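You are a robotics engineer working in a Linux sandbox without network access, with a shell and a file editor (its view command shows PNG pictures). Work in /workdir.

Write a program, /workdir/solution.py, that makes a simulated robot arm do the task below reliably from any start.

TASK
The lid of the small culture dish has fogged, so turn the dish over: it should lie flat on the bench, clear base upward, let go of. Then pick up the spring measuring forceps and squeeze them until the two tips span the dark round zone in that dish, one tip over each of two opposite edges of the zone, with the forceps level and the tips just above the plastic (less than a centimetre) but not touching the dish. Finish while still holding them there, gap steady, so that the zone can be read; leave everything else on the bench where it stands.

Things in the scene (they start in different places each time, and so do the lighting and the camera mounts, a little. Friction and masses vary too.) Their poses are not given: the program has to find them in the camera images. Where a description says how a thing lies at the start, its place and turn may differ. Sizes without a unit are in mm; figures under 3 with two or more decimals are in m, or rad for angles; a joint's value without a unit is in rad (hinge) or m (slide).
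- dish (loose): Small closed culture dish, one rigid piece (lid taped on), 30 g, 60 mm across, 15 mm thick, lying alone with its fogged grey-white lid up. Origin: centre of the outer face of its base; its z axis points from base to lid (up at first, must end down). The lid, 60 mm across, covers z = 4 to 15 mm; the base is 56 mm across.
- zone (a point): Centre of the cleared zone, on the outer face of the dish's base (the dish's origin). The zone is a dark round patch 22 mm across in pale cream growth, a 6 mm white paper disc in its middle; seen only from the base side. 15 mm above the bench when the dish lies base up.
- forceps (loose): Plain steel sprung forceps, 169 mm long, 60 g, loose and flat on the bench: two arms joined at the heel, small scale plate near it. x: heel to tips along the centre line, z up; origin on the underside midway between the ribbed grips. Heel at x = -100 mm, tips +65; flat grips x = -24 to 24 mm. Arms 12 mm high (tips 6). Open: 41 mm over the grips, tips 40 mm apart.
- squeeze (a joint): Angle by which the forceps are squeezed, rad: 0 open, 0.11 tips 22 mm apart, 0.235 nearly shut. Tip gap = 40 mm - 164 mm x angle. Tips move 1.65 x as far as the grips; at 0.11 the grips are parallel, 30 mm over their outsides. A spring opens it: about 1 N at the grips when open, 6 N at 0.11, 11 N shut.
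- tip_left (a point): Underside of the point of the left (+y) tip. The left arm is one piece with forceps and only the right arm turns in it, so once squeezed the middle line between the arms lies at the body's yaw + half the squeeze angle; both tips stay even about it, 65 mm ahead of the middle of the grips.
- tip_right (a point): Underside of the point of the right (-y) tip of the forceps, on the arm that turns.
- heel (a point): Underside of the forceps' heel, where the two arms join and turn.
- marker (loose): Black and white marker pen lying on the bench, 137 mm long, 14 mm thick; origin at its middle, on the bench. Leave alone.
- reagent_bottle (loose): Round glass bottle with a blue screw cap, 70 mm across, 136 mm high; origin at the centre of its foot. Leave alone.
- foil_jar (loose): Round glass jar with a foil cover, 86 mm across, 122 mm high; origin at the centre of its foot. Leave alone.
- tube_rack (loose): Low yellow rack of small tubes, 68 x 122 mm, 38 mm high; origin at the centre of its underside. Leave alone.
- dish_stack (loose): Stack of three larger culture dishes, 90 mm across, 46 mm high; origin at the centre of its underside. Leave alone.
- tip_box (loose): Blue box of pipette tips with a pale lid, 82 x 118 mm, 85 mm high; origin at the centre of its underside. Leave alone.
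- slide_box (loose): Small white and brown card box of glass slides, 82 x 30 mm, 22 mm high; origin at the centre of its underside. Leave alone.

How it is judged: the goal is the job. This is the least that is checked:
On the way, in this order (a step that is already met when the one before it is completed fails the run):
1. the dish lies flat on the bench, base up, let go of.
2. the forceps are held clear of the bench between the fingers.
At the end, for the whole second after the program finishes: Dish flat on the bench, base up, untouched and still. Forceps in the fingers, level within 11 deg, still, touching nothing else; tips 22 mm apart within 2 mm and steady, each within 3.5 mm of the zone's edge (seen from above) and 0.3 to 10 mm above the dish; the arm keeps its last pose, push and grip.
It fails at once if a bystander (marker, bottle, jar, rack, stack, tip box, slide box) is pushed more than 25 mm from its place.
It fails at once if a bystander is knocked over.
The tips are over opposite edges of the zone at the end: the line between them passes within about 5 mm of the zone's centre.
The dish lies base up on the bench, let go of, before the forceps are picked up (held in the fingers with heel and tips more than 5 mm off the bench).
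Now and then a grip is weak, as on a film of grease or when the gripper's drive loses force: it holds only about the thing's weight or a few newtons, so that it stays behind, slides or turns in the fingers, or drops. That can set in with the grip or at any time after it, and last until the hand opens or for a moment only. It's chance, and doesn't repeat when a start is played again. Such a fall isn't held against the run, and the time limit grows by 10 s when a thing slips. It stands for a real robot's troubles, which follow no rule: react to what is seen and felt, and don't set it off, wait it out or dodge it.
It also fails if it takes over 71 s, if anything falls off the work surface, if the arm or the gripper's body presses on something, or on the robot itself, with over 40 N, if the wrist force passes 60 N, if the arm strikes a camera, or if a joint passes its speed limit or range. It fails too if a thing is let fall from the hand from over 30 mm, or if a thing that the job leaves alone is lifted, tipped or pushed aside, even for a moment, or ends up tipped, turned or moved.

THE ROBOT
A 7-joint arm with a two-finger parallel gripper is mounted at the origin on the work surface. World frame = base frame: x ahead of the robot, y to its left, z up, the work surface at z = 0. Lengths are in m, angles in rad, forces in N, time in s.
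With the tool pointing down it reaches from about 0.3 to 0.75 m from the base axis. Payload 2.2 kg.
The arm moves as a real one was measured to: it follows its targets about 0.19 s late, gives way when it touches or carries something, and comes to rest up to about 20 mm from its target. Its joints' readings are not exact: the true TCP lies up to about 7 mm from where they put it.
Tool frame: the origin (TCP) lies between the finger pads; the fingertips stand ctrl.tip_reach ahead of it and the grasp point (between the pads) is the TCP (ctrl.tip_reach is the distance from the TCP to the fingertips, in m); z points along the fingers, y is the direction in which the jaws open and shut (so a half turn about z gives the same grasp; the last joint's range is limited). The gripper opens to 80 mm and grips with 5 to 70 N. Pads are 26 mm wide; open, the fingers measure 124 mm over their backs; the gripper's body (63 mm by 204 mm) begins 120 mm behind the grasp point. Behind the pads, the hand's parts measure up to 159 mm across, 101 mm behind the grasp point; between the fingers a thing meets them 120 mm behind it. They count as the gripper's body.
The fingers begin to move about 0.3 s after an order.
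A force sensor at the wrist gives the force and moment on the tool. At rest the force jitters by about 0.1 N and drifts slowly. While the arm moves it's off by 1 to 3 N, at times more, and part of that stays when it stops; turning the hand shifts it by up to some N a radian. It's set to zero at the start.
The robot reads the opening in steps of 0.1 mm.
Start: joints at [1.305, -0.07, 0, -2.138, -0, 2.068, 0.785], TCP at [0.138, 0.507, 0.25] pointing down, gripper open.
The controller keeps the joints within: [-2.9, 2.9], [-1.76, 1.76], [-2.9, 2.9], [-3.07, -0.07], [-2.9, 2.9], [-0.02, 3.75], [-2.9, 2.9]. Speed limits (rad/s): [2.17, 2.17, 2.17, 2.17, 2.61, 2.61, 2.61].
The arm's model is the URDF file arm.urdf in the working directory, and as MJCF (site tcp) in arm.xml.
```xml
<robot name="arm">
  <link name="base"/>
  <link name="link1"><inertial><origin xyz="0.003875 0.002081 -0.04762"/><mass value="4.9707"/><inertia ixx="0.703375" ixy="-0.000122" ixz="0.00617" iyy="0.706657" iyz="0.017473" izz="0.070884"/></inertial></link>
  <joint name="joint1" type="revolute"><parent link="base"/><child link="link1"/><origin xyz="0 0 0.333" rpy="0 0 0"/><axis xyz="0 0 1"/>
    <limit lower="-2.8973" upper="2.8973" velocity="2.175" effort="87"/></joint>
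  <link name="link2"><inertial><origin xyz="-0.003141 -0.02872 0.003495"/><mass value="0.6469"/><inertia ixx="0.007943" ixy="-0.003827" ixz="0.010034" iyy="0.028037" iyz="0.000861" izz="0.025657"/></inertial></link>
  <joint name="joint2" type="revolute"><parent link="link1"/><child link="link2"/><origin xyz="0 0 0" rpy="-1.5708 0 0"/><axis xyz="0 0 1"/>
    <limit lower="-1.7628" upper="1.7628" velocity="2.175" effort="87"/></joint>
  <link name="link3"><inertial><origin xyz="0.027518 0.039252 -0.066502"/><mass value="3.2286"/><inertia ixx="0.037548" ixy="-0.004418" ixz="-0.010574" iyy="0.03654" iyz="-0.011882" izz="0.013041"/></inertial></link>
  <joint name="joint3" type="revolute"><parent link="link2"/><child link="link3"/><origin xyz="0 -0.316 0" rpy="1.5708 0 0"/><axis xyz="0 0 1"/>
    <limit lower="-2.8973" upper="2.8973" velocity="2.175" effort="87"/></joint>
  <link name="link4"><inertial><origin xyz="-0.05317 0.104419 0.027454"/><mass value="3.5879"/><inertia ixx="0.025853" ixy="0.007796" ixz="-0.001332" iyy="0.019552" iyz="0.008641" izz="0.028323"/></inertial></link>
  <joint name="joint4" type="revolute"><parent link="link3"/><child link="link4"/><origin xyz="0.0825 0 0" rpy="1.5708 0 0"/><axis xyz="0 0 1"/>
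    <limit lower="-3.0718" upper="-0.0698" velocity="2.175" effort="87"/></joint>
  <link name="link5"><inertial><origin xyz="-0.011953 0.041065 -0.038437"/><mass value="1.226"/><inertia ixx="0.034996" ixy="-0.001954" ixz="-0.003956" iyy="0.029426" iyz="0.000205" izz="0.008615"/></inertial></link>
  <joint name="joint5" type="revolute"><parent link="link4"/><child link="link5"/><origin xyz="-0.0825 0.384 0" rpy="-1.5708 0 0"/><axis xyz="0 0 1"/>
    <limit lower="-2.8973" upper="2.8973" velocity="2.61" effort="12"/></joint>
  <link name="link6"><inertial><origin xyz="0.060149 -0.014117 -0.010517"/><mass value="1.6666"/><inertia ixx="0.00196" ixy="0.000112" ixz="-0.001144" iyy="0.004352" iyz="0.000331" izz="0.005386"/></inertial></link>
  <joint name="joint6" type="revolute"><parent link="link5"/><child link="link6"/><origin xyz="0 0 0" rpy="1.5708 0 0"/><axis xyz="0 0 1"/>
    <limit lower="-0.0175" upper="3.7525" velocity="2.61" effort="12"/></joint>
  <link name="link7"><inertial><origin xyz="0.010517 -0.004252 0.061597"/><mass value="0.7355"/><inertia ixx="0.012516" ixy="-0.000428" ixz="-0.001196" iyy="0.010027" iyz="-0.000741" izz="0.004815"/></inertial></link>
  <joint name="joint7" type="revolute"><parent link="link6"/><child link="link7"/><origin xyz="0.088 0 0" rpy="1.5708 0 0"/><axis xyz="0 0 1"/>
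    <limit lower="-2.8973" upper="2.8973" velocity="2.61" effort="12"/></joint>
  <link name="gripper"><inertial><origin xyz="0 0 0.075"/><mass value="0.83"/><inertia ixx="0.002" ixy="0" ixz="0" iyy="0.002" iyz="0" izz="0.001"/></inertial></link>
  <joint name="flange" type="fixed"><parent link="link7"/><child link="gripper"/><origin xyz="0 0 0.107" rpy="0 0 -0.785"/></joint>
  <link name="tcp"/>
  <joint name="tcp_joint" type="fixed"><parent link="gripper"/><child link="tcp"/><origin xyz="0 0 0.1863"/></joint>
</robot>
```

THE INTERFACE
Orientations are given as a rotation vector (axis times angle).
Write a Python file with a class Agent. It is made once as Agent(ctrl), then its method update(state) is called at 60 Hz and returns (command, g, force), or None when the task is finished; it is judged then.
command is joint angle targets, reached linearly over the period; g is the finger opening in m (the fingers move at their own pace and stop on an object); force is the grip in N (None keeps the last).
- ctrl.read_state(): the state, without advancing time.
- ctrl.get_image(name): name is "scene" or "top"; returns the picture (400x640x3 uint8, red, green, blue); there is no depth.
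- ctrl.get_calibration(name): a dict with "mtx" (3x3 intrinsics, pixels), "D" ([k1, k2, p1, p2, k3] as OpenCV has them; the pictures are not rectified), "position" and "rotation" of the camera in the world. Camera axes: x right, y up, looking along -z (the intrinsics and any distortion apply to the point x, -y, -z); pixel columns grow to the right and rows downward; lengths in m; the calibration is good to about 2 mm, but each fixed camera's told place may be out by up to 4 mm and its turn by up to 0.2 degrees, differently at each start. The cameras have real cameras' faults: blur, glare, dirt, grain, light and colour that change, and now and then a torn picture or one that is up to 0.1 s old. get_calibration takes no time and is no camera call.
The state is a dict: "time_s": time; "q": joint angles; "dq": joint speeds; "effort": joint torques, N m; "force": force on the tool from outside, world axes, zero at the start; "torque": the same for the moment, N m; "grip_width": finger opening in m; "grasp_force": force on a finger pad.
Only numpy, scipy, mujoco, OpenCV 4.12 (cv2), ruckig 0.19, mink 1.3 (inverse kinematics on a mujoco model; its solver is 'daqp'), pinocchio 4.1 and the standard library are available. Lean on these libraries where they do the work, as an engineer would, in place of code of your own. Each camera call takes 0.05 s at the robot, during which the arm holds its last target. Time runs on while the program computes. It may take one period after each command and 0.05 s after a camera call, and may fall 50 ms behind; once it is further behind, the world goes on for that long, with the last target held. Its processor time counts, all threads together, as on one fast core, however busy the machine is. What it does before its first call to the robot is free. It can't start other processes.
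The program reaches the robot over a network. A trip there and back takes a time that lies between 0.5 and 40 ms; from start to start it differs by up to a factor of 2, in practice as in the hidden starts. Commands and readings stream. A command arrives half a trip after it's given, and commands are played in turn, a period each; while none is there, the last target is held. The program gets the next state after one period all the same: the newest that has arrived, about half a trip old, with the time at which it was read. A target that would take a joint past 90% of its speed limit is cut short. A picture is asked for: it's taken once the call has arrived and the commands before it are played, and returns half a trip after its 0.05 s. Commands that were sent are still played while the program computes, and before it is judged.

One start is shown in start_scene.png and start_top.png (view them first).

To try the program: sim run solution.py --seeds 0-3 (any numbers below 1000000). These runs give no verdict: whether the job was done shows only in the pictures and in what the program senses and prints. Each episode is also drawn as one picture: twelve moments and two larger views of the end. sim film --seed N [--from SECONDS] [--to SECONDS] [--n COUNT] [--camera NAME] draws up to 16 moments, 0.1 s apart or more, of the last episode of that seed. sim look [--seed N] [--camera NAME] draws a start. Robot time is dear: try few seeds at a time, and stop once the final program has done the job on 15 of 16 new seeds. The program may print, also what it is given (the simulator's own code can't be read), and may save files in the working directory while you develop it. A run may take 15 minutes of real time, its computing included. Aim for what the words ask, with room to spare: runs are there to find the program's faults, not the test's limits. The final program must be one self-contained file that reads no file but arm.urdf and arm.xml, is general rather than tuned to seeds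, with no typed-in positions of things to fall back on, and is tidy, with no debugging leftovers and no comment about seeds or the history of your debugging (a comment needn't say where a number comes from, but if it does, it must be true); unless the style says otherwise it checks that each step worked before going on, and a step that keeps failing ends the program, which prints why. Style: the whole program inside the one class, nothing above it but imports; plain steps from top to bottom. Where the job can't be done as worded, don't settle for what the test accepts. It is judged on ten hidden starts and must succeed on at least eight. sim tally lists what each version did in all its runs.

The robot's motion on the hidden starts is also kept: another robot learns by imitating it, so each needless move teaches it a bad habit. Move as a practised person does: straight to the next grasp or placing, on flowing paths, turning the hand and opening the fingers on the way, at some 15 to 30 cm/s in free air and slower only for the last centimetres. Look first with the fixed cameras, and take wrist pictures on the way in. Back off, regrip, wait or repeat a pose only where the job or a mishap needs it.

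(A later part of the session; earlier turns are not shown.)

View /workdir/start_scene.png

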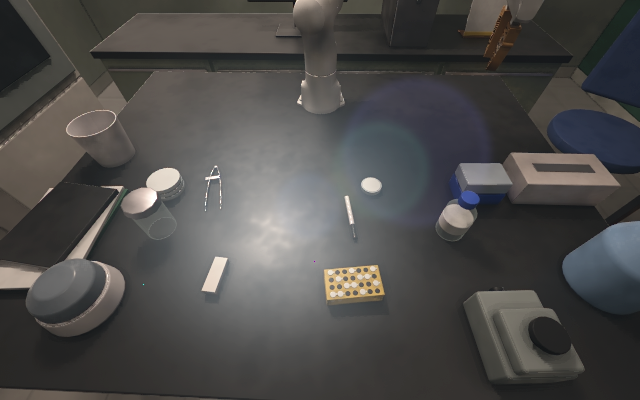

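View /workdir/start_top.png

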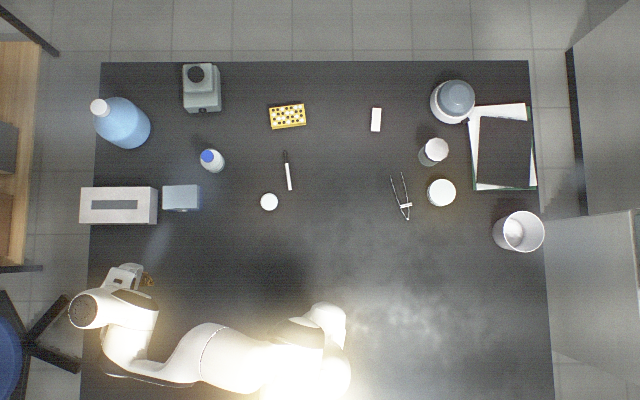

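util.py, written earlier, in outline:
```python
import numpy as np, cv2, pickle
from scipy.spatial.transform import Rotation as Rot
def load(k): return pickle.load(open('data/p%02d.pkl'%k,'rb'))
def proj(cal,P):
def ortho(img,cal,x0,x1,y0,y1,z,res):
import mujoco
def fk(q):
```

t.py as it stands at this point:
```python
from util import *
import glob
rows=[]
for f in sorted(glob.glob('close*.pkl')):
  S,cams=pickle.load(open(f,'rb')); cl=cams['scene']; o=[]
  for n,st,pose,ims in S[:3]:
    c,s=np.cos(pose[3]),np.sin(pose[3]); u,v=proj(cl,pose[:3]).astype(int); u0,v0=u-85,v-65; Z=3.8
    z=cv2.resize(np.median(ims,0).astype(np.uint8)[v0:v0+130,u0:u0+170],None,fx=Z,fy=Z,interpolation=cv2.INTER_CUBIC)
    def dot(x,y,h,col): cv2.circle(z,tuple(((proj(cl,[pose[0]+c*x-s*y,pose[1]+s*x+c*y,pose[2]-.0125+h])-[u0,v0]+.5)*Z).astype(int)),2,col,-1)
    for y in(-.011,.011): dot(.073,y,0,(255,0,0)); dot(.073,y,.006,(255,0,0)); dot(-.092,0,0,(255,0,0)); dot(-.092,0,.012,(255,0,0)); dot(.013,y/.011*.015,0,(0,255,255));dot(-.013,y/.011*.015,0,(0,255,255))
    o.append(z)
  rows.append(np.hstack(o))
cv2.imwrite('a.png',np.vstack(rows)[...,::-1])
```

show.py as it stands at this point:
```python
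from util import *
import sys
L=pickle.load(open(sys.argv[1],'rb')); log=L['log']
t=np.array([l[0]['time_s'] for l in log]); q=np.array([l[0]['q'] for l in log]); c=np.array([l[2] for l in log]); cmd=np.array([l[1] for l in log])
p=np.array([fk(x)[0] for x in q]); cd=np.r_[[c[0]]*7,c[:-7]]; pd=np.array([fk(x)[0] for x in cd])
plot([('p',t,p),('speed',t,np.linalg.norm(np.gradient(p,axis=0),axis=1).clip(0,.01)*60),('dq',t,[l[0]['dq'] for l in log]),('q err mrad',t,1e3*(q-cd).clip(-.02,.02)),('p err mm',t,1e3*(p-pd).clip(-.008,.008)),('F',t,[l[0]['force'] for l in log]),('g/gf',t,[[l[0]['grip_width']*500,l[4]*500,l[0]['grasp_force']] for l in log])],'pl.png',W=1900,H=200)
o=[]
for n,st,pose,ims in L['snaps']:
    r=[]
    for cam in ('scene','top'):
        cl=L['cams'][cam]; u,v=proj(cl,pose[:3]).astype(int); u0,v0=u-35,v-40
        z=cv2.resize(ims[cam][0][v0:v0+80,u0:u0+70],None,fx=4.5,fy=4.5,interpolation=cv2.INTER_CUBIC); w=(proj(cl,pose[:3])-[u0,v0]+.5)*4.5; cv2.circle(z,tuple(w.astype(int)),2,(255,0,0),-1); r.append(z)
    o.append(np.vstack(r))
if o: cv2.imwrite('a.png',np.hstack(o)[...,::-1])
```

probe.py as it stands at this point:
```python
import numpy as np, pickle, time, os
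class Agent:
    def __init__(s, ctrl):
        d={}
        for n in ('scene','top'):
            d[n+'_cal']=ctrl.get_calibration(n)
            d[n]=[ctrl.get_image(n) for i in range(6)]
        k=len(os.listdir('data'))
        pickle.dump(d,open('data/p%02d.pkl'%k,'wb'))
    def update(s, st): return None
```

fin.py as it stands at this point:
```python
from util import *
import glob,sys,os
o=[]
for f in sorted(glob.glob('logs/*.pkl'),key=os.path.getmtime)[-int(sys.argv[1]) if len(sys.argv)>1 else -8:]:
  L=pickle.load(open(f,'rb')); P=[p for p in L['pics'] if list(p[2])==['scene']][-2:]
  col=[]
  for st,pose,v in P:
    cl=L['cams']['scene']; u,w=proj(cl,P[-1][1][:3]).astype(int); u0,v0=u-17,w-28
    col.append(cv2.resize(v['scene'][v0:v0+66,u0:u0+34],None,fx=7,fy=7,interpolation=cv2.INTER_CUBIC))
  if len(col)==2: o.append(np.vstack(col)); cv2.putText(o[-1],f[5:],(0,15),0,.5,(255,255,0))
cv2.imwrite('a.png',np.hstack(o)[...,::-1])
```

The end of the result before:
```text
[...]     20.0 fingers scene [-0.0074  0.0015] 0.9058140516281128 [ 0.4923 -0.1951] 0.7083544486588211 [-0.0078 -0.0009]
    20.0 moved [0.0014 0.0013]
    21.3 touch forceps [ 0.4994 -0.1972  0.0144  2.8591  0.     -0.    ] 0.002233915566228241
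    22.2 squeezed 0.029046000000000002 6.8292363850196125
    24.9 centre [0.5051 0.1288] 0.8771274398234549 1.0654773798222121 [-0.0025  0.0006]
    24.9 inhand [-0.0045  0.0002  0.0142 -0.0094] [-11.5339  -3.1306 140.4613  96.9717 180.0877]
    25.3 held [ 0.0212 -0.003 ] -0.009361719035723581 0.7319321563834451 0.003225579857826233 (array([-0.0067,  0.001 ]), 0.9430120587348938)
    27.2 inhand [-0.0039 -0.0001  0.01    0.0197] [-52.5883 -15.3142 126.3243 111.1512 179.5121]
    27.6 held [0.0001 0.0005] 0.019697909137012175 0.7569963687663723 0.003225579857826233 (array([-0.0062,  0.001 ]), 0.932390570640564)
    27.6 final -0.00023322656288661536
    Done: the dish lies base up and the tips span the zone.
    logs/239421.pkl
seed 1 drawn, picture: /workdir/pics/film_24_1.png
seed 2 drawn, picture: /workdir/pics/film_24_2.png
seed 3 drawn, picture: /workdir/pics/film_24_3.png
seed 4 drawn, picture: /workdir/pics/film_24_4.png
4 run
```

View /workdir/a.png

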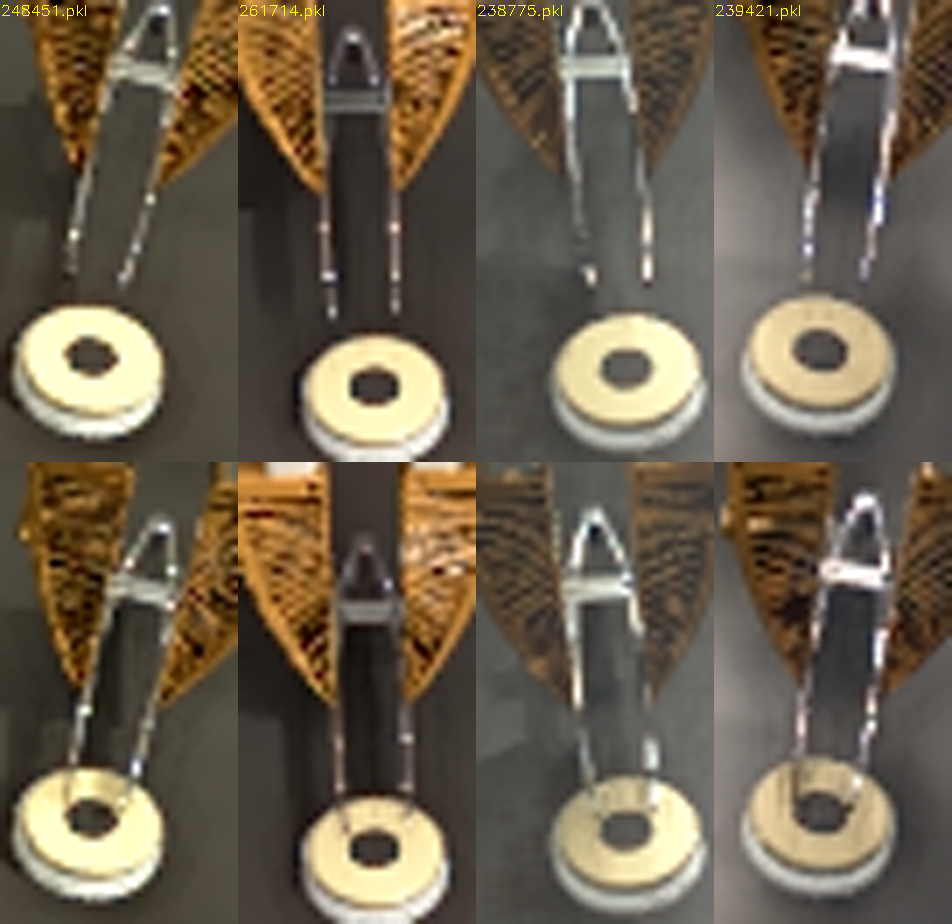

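```bash
cd /workdir; cat > t.py <<'E'
from util import *
np.set_printoptions(precision=2,suppress=True,linewidth=200)
for f,a,b in (('261714',22.9,23.7),('248451',5.2,5.8),('248451',17.0,17.6)):
  L=pickle.load(open('logs/%s.pkl'%f,'rb')); print(f)
  for l in L['log'][::2]:
    st=l[0]
    if a<st['time_s']<b: p,R=fk(st['q']); print('%.2f'%st['time_s'],(p+.0065*R[:,2])*1e3,l[3][:3]*1e3,st['force'],round(st['grasp_force'],2))
E
python t.py; python show.py logs/261714.pkl
```

View /workdir/pl.png

View /workdir/pics/film_24_3.png

```text
261714
22.91 [429.43 210.32  40.65] [429.68 212.22  37.3 ] [ 0.04 -0.01  0.26] 0.0
22.94 [429.3  210.94  40.46] [429.67 212.29  35.59] [ 0.14 -0.4   1.19] 0.0
22.98 [429.23 211.43  39.98] [429.66 212.31  33.64] [0.15 0.03 0.51] 0.0
23.01 [429.21 211.75  39.1 ] [429.66 212.31  31.56] [ 0.72 -0.6   0.38] 0.0
23.04 [429.23 211.93  37.75] [429.66 212.31  29.47] [ 0.72 -0.04  0.37] 0.0
23.07 [429.26 211.97  35.99] [429.66 212.31  27.47] [-0.24  0.48 -0.25] 0.0
23.11 [429.27 211.97  33.93] [429.66 212.31  25.68] [-0.56 -0.17 -0.07] 0.0
23.14 [429.27 211.96  31.71] [429.66 212.31  24.21] [ 0.17 -0.86  0.4 ] 0.0
23.18 [429.24 211.95  29.44] [429.66 212.31  23.11] [-0.09 -1.22  0.23] 0.0
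23.21 [429.21 211.93  27.28] [429.66 212.31  22.28] [ 0.16 -0.34  0.26] 0.0
23.24 [429.18 211.92  25.33] [429.66 212.31  21.62] [ 0.07 -0.1  -0.67] 0.0
23.27 [429.17 211.91  23.73] [429.66 212.31  21.02] [ 0.38 -0.37 -0.27] 0.14
23.31 [429.22 211.93  22.6 ] [429.66 212.31  22.6 ] [ 0.52 -0.73  0.51] 0.46
23.34 [429.4  212.02  21.98] [429.66 212.31  22.6 ] [ 0.17 -1.28  1.6 ] 0.82
23.38 [429.66 212.15  21.77] [429.66 212.31  22.6 ] [-0.33 -1.05  2.48] 1.06
23.41 [429.84 212.24  21.76] [429.66 212.31  22.6 ] [-0.9  -1.1   2.32] 1.1
23.44 [429.98 212.3   21.84] [429.66 212.31  22.6 ] [-0.98 -1.03  2.16] 1.07
23.48 [430.16 212.39  21.97] [429.66 212.31  22.6 ] [-0.58 -0.93  1.77] 0.96
23.51 [430.31 212.46  22.16] [429.66 212.31  22.6 ] [-0.62 -1.13  1.27] 0.8
23.54 [430.37 212.5   22.37] [429.66 212.31  22.6 ] [-0.3  -0.86  0.99] 0.67
23.57 [430.34 212.48  22.54] [429.66 212.31  22.6 ] [-0.36 -0.84  0.67] 0.57
23.61 [430.26 212.44  22.66] [429.66 212.31  22.6 ] [-0.26 -1.03  0.79] 0.5
23.64 [430.17 212.4   22.72] [429.66 212.31  22.6 ] [-0.19 -0.61  0.7 ] 0.45
23.68 [430.11 212.37  22.73] [429.66 212.31  22.6 ] [-0.16 -0.47  0.59] 0.27
248451
5.23 [606.72 121.67  26.15] [607.32 121.28  22.88] [ 0.11  0.15 -0.14] 0.0
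5.27 [606.67 121.68  25.59] [607.32 121.28  22.28] [ 0.32 -0.06  0.22] 0.0
5.30 [606.62 121.68  25.01] [607.32 121.28  21.68] [-0.09  0.27 -0.27] 0.0
5.33 [606.55 121.68  24.38] [607.32 121.28  21.08] [ 0.05  0.08 -0.23] 0.0
5.37 [606.48 121.68  23.72] [607.32 121.28  20.48] [-0.22  0.41 -0.24] 0.0
5.40 [606.41 121.65  23.03] [607.32 121.28  19.88] [-0.29  0.64  0.18] 0.0
5.43 [606.34 121.62  22.33] [607.32 121.28  19.28] [-0.13  0.52  0.55] 0.13
5.47 [606.32 121.54  21.71] [607.32 121.28  21.71] [-0.01  0.19  0.81] 0.46
5.50 [606.38 121.41  21.27] [607.32 121.28  21.71] [-0.56  0.38  1.42] 0.84
5.53 [606.49 121.3   21.04] [607.32 121.28  21.71] [-0.61  0.92  2.17] 1.09
5.57 [606.63 121.31  20.95] [607.32 121.28  21.71] [-0.51  0.9   2.25] 1.2
5.60 [606.72 121.34  21.08] [607.32 121.28  21.71] [-0.86  1.02  2.01] 1.0
5.63 [606.85 121.36  21.46] [607.32 121.28  21.71] [-0.67  0.42  1.39] 0.61
5.67 [607.03 121.4   21.78] [607.32 121.28  21.71] [-0.11 -0.29  0.58] 0.35
5.70 [607.2  121.47  21.99] [607.32 121.28  21.71] [ 0.03 -0.09  0.95] 0.23
5.73 [607.33 121.53  22.09] [607.32 121.28  21.71] [ 0.05 -0.13  0.72] 0.18
5.77 [607.37 121.55  22.12] [607.32 121.28  21.71] [-0.06 -0.28  0.75] 0.17
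248451
17.03 [469.18 148.07  19.32] [470.   148.36  17.11] [ 0.76 -0.45 -0.83] 14.99
17.07 [469.21 148.1   18.72] [470.   148.36  16.51] [ 0.24  0.63 -0.54] 14.99
17.10 [469.23 148.14  18.12] [470.   148.36  15.91] [ 0.27  0.59 -0.21] 15.0
17.13 [469.38 148.23  17.8 ] [470.   148.36  15.31] [-1.95 -0.75  4.53] 15.02
17.17 [469.61 148.34  17.86] [470.   148.36  14.71] [-1.75 -0.38  3.02] 15.01
17.20 [469.78 148.44  17.92] [470.   148.36  17.9 ] [-0.72 -0.3   1.55] 15.01
17.23 [469.87 148.51  17.88] [470.   148.36  17.9 ] [-0.71 -0.29  2.26] 15.02
17.27 [469.94 148.56  17.81] [470.   148.36  17.9 ] [-1.09 -0.68  3.31] 15.02
17.30 [469.98 148.59  17.79] [470.   148.36  17.9 ] [-1.29 -0.5   3.32] 15.03
17.33 [470.02 148.59  17.86] [470.   148.36  17.9 ] [-1.04  0.09  1.94] 15.01
17.37 [470.05 148.59  17.9 ] [470.   148.36  17.9 ] [-0.73  0.26  1.65] 15.01
17.40 [470.06 148.59  17.9 ] [470.   148.36  17.9 ] [-0.87  0.14  1.45] 15.01
17.43 [470.06 148.59  17.91] [470.   148.36  17.9 ] [-0.8  -0.05  1.55] 15.01
17.47 [470.06 148.59  17.91] [470.   148.36  17.9 ] [-0.92 -0.11  1.42] 15.01
17.50 [470.05 148.59  17.91] [470.   148.36  17.9 ] [-0.43  0.04  1.46] 15.01
17.53 [470.05 148.6   17.91] [470.   148.36  17.9 ] [-0.27  0.23  0.98] 4.71
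17.57 [470.04 148.6   17.91] [470.   148.36  17.9 ] [-0.03  0.16  0.01] 0.21
```

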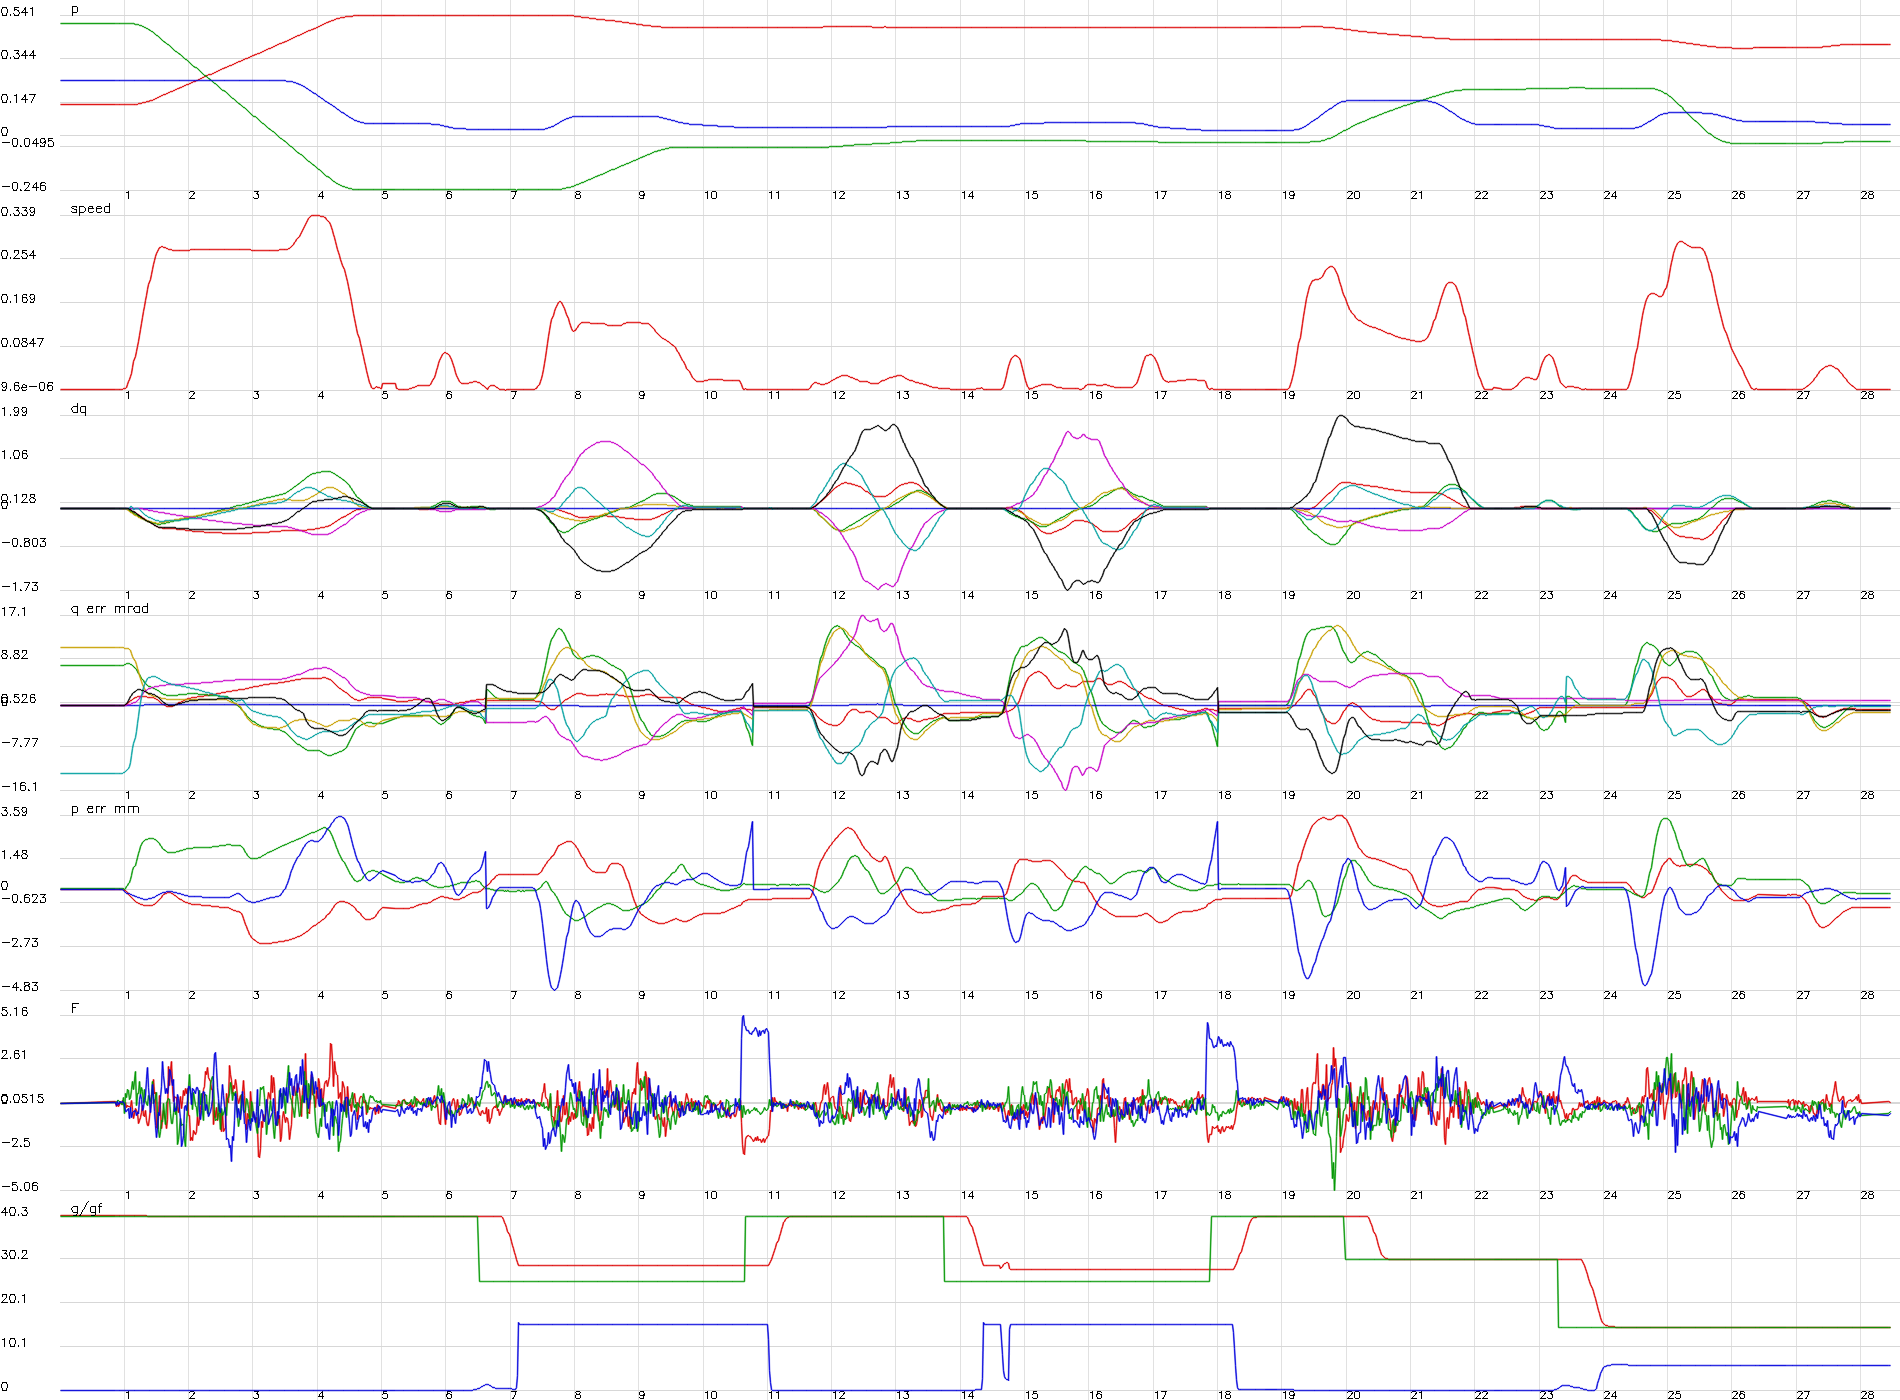

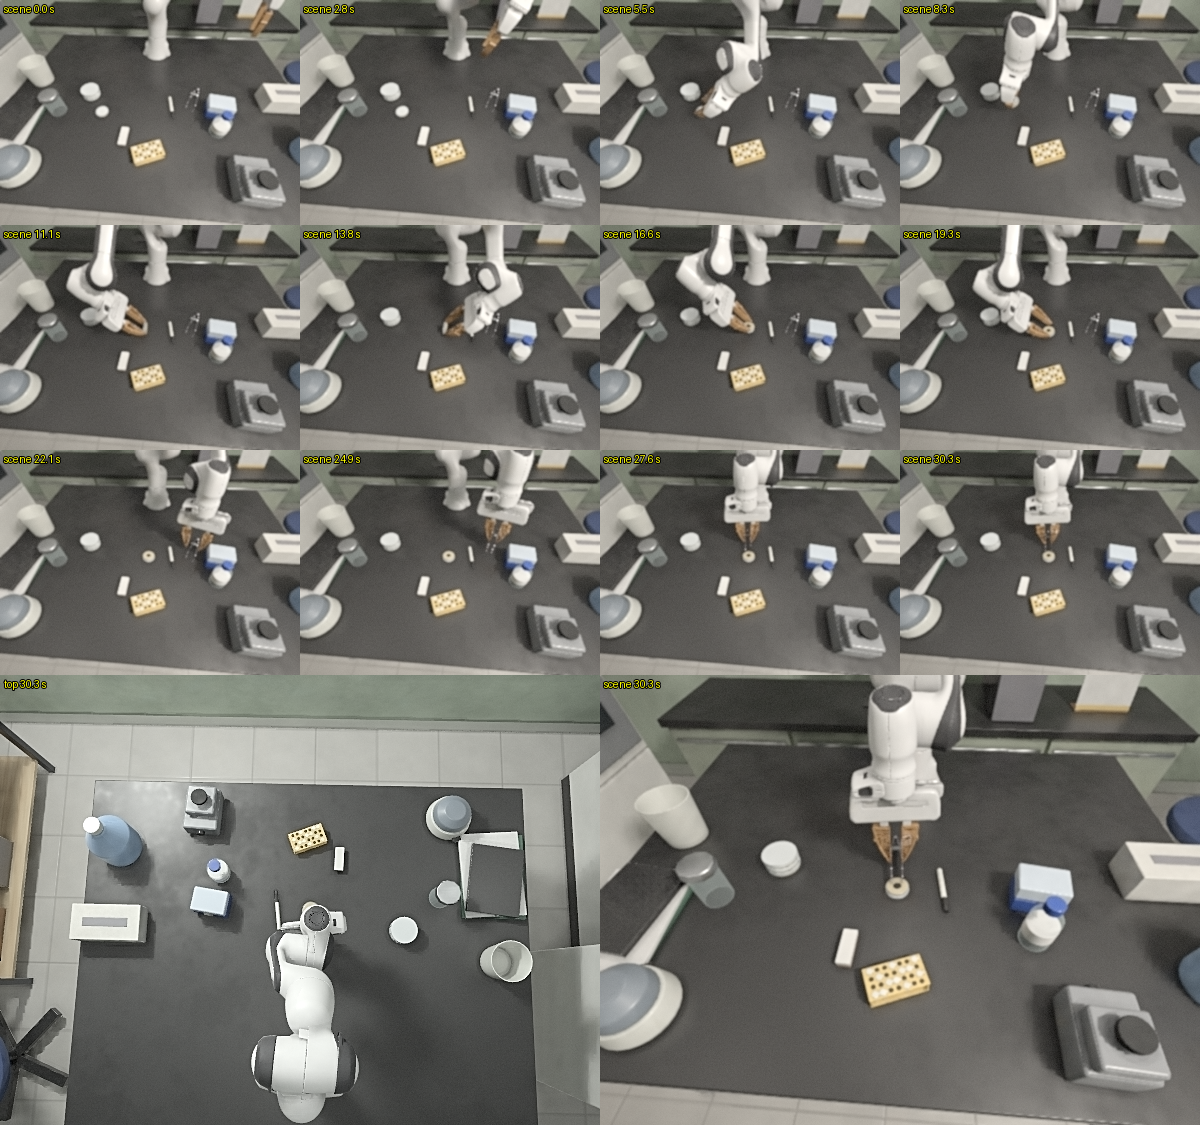

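```bash
cd /workdir; cat > probe.py <<'E'
import numpy as np, pickle
class Agent:
    def __init__(s, ctrl):
        d={}
        for n in ('top','scene'):
            d[n+'_cal']=ctrl.get_calibration(n)
            d[n]=[ctrl.get_image(n) for i in range(3)]
        k=int(d['top_cal']['position'][0]*1e6); print(k)
        pickle.dump(d,open('data/n%d.pkl'%k,'wb'))
    def update(s, st): return None
E
sim run probe.py --seeds 12-47 > probe.txt; python - <<'E'
import re,os
for s,k in re.findall(r'seed (\d+): ran.*?printed:\s+(\d+)',open('probe.txt').read(),re.S): os.rename('data/n%s.pkl'%k,'data/p%02d.pkl'%int(s))
E
python off.py 12 48
cat > fit2.py <<'E'
from util import *
import glob
from scipy.signal import savgol_filter as sg
np.set_printoptions(precision=3,suppress=True,linewidth=200)
for f in glob.glob('logs/*.pkl'):
  log=pickle.load(open(f,'rb'))['log']; q,dq,ef,F=[np.array([l[0][k] for l in log]) for k in('q','dq','effort','force')]; ddq=sg(dq,7,2,deriv=1,delta=1/60,axis=0); A=[];b=[]
  for a,v,e,tau in zip(q,dq,ddq,ef):
    Dd.qpos[:]=a;Dd.qvel[:]=v;Dd.qacc[:]=e; mujoco.mj_inverse(M,Dd); jp=np.zeros((3,7)); jr=jp.copy(); mujoco.mj_jacBody(M,Dd,jp,jr,8); R=Dd.xmat[8].reshape(3,3)
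    X=np.c_[np.diag(np.sign(v)),np.diag(v),jp[2],jr.T@np.cross(R.T,[0,0,1]).T]; m=abs(v)>.02; A.append(X[m]); b.append((tau-Dd.qfrc_inverse)[m])
  A=np.vstack(A);b=np.hstack(b); x=np.linalg.lstsq(A,b,rcond=None)[0]; print(x,(A@x-b).std())
E
python fit2.py
```

View /workdir/a.png

```text
12 [ 0.4662 -0.0816] [ 3.2729 -1.6387] [0.95 0.94] | [0.6223 0.127 ] [ 2.5009 -2.9312] [0.85 0.87] [0.04 0.04 0.25 0.02 0.02]
13 [ 0.5176 -0.0959] [-5.2069 -0.2977] [0.97 0.95] | [0.4923 0.1629] [-3.9693 -0.7094] [0.78 0.88] [0.05 0.04 0.22 0.02 0.02]
14 [ 0.491  -0.2652] [ 2.7566 -0.1631] [0.92 0.92] | [0.4827 0.1918] [ 1.7782 -1.3965] [0.81 0.74] [0.03 0.04 0.25 0.02 0.02]
15 [0.5761 0.1594] [ 3.2478 -3.7294] [0.96 0.96] | [ 0.5202 -0.253 ] [ 2.5515 -2.1973] [0.69 0.68] [0.04 0.04 0.24 0.02 0.01]
16 [ 0.626  -0.1736] [6.1913 9.6074] [0.95 0.89] | [0.5448 0.2136] [5.5177 6.8856] [0.74 0.58] [0.04 0.04 0.22 0.02 0.01]
17 [0.6521 0.1122] [ 8.9506 -5.8671] [0.89 0.76] | [ 0.4549 -0.2046] [ 9.1223 -5.2603] [0.77 0.84] [0.03 0.04 0.23 0.02 0.02]
18 [ 0.5503 -0.1988] [3.4268 0.5689] [0.93 0.91] | [0.5789 0.2252] [ 4.7005 -0.934 ] [0.83 0.82] [0.03 0.04 0.23 0.02 0.02]
19 [ 0.5307 -0.1454] [-4.2708 -3.287 ] [0.96 0.94] | [0.618  0.1441] [-3.875  -2.4326] [0.83 0.88] [0.04 0.04 0.25 0.02 0.02]
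20 [ 0.494  -0.1911] [1.5372 2.4456] [0.95 0.68] | [0.5588 0.1799] [2.6772 1.9896] [0.82 0.67] [0.03 0.04 0.24 0.02 0.02]
21 [0.5972 0.1404] [-6.4821 -5.2301] [0.92 0.94] | [ 0.57   -0.2333] [-6.1001 -6.8463] [0.77 0.78] [0.03 0.04 0.23 0.02 0.02]
22 [ 0.5388 -0.0475] [-1.8053  3.5781] [0.95 0.96] | [0.5846 0.1953] [-2.3309  2.6541] [0.76 0.84] [0.03 0.04 0.24 0.02 0.02]
23 [0.6813 0.131 ] [-2.0012  5.7528] [0.96 0.96] | [ 0.5145 -0.1943] [-1.5793  6.0665] [0.63 0.67] [0.04 0.04 0.22 0.02 0.01]
24 [ 0.5982 -0.0783] [ 5.1386 -5.0042] [0.97 0.92] | [0.5782 0.2668] [ 5.7984 -5.8462] [0.8  0.85] [0.03 0.03 0.21 0.02 0.02]
25 [0.5571 0.2237] [ 7.1198 -3.3082] [0.96 0.94] | [ 0.4664 -0.2364] [ 4.9288 -2.7684] [0.82 0.8 ] [0.04 0.04 0.21 0.02 0.01]
26 [0.6412 0.1716] [7.5491 3.6751] [0.98 0.92] | [ 0.5134 -0.209 ] [9.6994 3.2482] [0.83 0.88] [0.03 0.04 0.23 0.02 0.02]
27 [ 0.5747 -0.0538] [-1.0327  5.8212] [0.95 0.94] | [0.4402 0.1908] [1.2662 5.1667] [0.82 0.87] [0.02 0.03 0.23 0.02 0.02]
28 [0.5548 0.1578] [ 4.4625 -0.7143] [0.96 0.93] | [ 0.5015 -0.072 ] [ 4.3489 -0.2203] [0.8  0.88] [0.03 0.04 0.22 0.02 0.02]
29 [0.5996 0.2819] [ 7.7036 -2.5698] [0.95 0.94] | [ 0.591  -0.2166] [ 5.6007 -2.5561] [0.73 0.64] [0.04 0.04 0.22 0.02 0.02]
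30 [0.4967 0.1493] [6.3197 1.6597] [0.96 0.94] | [ 0.577  -0.1285] [4.9839 1.5345] [0.78 0.73] [0.03 0.04 0.22 0.02 0.02]
31 [ 0.549  -0.1444] [-4.269  -4.1783] [0.97 0.41] | [0.6332 0.1799] [-9.2635 -1.0241] [0.8  0.89] [0.04 0.04 0.24 0.02 0.01]
32 [ 0.6621 -0.1256] [-1.4513 -7.8414] [0.97 0.92] | [0.4967 0.1364] [-1.6952 -6.7711] [0.81 0.85] [0.03 0.04 0.2  0.02 0.01]
33 [ 0.5447 -0.2574] [0.4465 0.3126] [0.97 0.86] | [0.5263 0.1148] [0.993 0.06 ] [0.83 0.75] [0.04 0.04 0.23 0.02 0.01]
34 [0.5121 0.125 ] [0.6513 2.4356] [0.95 0.95] | [ 0.4191 -0.2498] [0.8069 0.6227] [0.81 0.8 ] [0.04 0.04 0.22 0.02 0.02]
35 [ 0.5826 -0.2356] [ 0.7597 -5.1151] [0.97 0.82] | [0.623  0.1484] [ 1.0278 -5.3189] [0.84 0.83] [0.03 0.04 0.23 0.02 0.02]
36 [0.6008 0.249 ] [3.0959 3.4108] [0.97 0.95] | [ 0.4859 -0.2132] [2.9516 5.0431] [0.85 0.76] [0.04 0.04 0.21 0.02 0.02]
37 [ 0.4395 -0.1216] [3.7255 4.0263] [0.96 0.94] | [0.5254 0.1212] [3.1451 0.224 ] [0.75 0.84] [0.04 0.04 0.24 0.02 0.02]
38 [0.4776 0.2203] [-3.1494 -5.2125] [0.96 0.94] | [ 0.5495 -0.25  ] [-4.4381 -6.1467] [0.79 0.82] [0.03 0.04 0.24 0.02 0.01]
39 [ 0.6079 -0.1442] [4.8082 4.9376] [0.93 0.95] | [0.5312 0.1279] [6.2785 3.6785] [0.81 0.81] [0.04 0.04 0.23 0.02 0.01]
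40 [ 0.5268 -0.225 ] [10.3155  4.9787] [0.95 0.77] | [0.5098 0.1559] [9.1237 7.1138] [0.79 0.81] [0.03 0.04 0.23 0.02 0.02]
41 [0.4753 0.1377] [ 2.1634 -3.8939] [0.97 0.97] | [ 0.5635 -0.2112] [ 2.6328 -4.6665] [0.78 0.67] [0.03 0.04 0.21 0.02 0.01]
42 [0.6209 0.2304] [1.0966 1.1825] [0.96 0.96] | [ 0.473  -0.1845] [ 0.3798 -0.3956] [0.81 0.83] [0.03 0.04 0.24 0.02 0.02]
43 [0.6281 0.1982] [2.1775 0.9683] [0.97 0.44] | [ 0.5163 -0.1614] [1.9318 0.0038] [0.81 0.76] [0.03 0.03 0.24 0.02 0.02]
44 [0.4724 0.1977] [1.0812 0.3323] [0.95 0.94] | [ 0.4685 -0.2182] [2.1408 0.2715] [0.83 0.87] [0.04 0.04 0.24 0.02 0.02]
45 [0.5176 0.2285] [-7.1525  6.479 ] [0.96 0.58] | [ 0.5689 -0.1034] [-7.788   3.7346] [0.51 0.84] [0.04 0.04 0.24 0.02 0.02]
46 [0.4954 0.1776] [1.5165 2.2012] [0.97 0.47] | [ 0.5426 -0.1479] [0.7294 1.522 ] [0.75 0.84] [0.03 0.04 0.24 0.02 0.02]
47 [0.5874 0.1378] [-5.0972 -7.2498] [0.96 0.95] | [ 0.5838 -0.2152] [-3.3436 -6.5948] [0.52 0.7 ] [0.03 0.04 0.22 0.02 0.01]
[ 0.857  1.218  0.     0.742  0.829  0.632  0.363  0.11   0.051 -0.     0.07   0.072  0.045  0.023  3.734 -0.041 -0.014  0.537] 0.12179834201902393
[ 0.853  1.066  0.     0.761  0.827  0.626  0.364  0.055  0.281 -0.    -0.042  0.073  0.042  0.027  3.706  0.075 -0.015  0.493] 0.10826928010086662
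[ 0.798  1.097  0.     0.753  0.825  0.628  0.364  0.216  0.241  0.     0.029  0.075  0.036  0.023  3.679  0.079 -0.004  0.52 ] 0.12049270410559504
[ 0.736  1.116  0.     0.8    0.824  0.62   0.368  0.34   0.546  0.    -0.089  0.09   0.054  0.013  3.769 -0.023 -0.004  0.471] 0.13238448861665708
```

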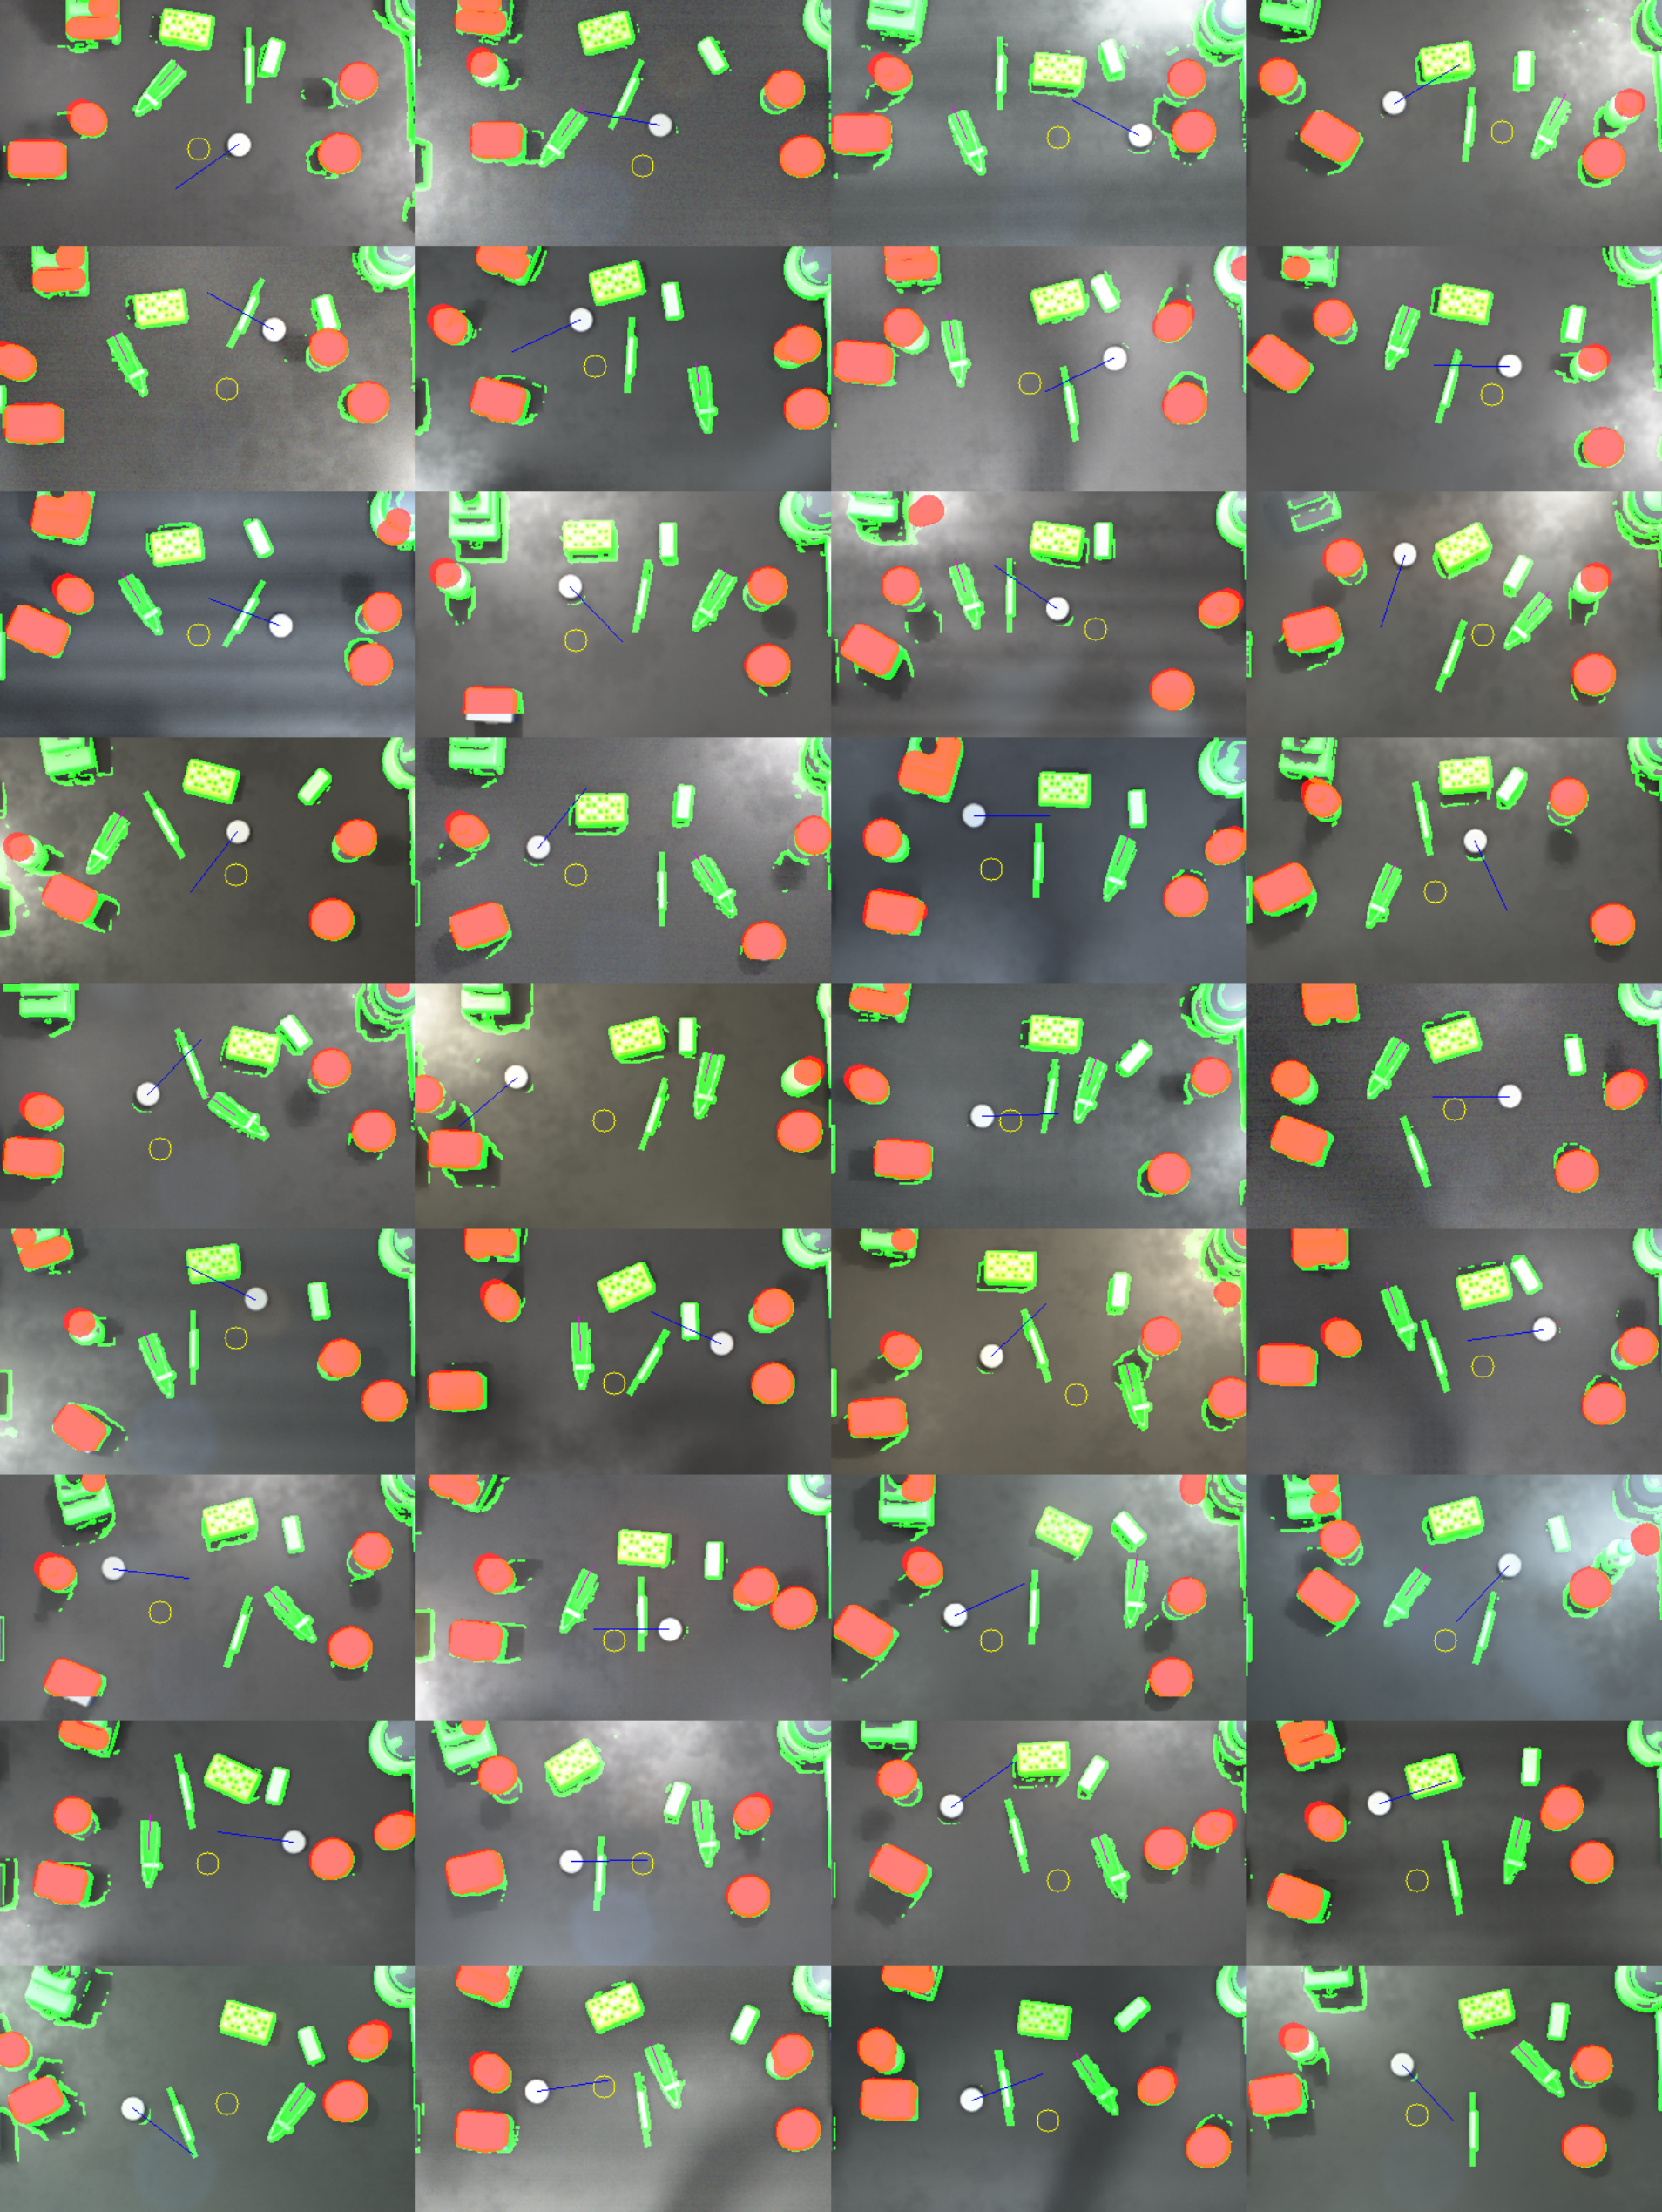

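```bash
cd /workdir; cat > t.py <<'E'
from util import *
np.set_printoptions(precision=3,suppress=True,linewidth=200)
for f in ('261714','239421','248451'):
  L=pickle.load(open('logs/%s.pkl'%f,'rb'))
  for k in range(1,len(L['log'])):
    if L['log'][k][4]!=L['log'][k-1][4] and L['log'][k][4] in(.05,.08):
      l=L['log'][k]; p,R=fk(l[0]['q']); w=Dd.xpos[6]; print(l[3],'wrist',w,'rel tool',(w-p)@R,'axis6',Dd.xmat[6].reshape(3,3)[:,2], 'q',l[0]['q'].round(2))
E
python t.py
```

```text
[ 0.538 -0.251  0.02   1.399 -0.774  0.135] wrist [ 0.509 -0.077  0.279] rel tool [-0.066 -0.059 -0.293] axis6 [ 0.653 -0.592  0.472] q [-0.15  0.56  0.   -2.01 -1.06  2.2   0.05]
[ 0.485 -0.05   0.03   1.571  0.785  0.   ] wrist [ 0.438 -0.209  0.295] rel tool [ 0.075 -0.046 -0.293] axis6 [-0.85  -0.372 -0.372] q [-0.45  0.46 -0.   -2.13  0.79  2.03 -1.8 ]
[ 0.485 -0.027  0.033  1.571 -0.785  0.   ] wrist [0.437 0.132 0.298] rel tool [-0.074 -0.048 -0.293] axis6 [ 0.837 -0.39   0.383] q [ 0.29  0.39  0.   -2.24 -0.91  2.12  0.21]
[ 0.485 -0.027  0.017  1.571  0.785 -0.   ] wrist [ 0.439 -0.185  0.282] rel tool [ 0.075 -0.045 -0.293] axis6 [-0.858 -0.364 -0.364] q [-0.4   0.47 -0.   -2.16  0.84  2.07 -1.82]
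[0.596 0.241 0.017 1.705 0.778 0.105] wrist [0.555 0.064 0.272] rel tool [ 0.061 -0.064 -0.293] axis6 [-0.614 -0.6   -0.512] q [ 0.12  0.67 -0.   -1.82  1.02  2.16 -1.54]
[ 0.515  0.15   0.032  1.571 -0.785  0.   ] wrist [0.466 0.31  0.296] rel tool [-0.073 -0.049 -0.293] axis6 [ 0.833 -0.392  0.391] q [ 0.59  0.63 -0.   -1.83 -0.66  1.87  0.2 ]
[ 0.515  0.127  0.03   1.571  0.785 -0.   ] wrist [ 0.461 -0.035  0.292] rel tool [ 0.07  -0.053 -0.293] axis6 [-0.798 -0.429 -0.424] q [-0.07  0.42 -0.   -2.21  1.06  2.21 -1.71]
[ 0.515  0.127  0.021  1.571 -0.785  0.   ] wrist [0.467 0.286 0.285] rel tool [-0.074 -0.048 -0.293] axis6 [ 0.838 -0.387  0.386] q [ 0.55  0.62 -0.   -1.88 -0.7   1.92  0.21]
[ 0.607  0.121  0.022  1.255 -0.746  0.244] wrist [0.607 0.292 0.284] rel tool [-0.071 -0.052 -0.293] axis6 [ 0.633 -0.65   0.42 ] q [ 0.45  1.   -0.   -1.17 -0.54  1.57  0.15]
[0.47  0.125 0.027 1.571 0.785 0.   ] wrist [ 0.422 -0.035  0.292] rel tool [ 0.074 -0.048 -0.293] axis6 [-0.841 -0.382 -0.384] q [-0.08  0.34  0.   -2.35  1.1   2.23 -1.78]
[ 0.47   0.148  0.034  1.571 -0.785  0.   ] wrist [0.425 0.305 0.301] rel tool [-0.076 -0.045 -0.293] axis6 [ 0.862 -0.362  0.355] q [ 0.62  0.53 -0.   -1.98 -0.65  1.91  0.25]
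[ 0.47   0.148  0.018  1.571  0.785 -0.   ] wrist [ 0.423 -0.011  0.282] rel tool [ 0.075 -0.047 -0.293] axis6 [-0.847 -0.375 -0.377] q [-0.03  0.37  0.   -2.35  1.16  2.26 -1.8 ]
```

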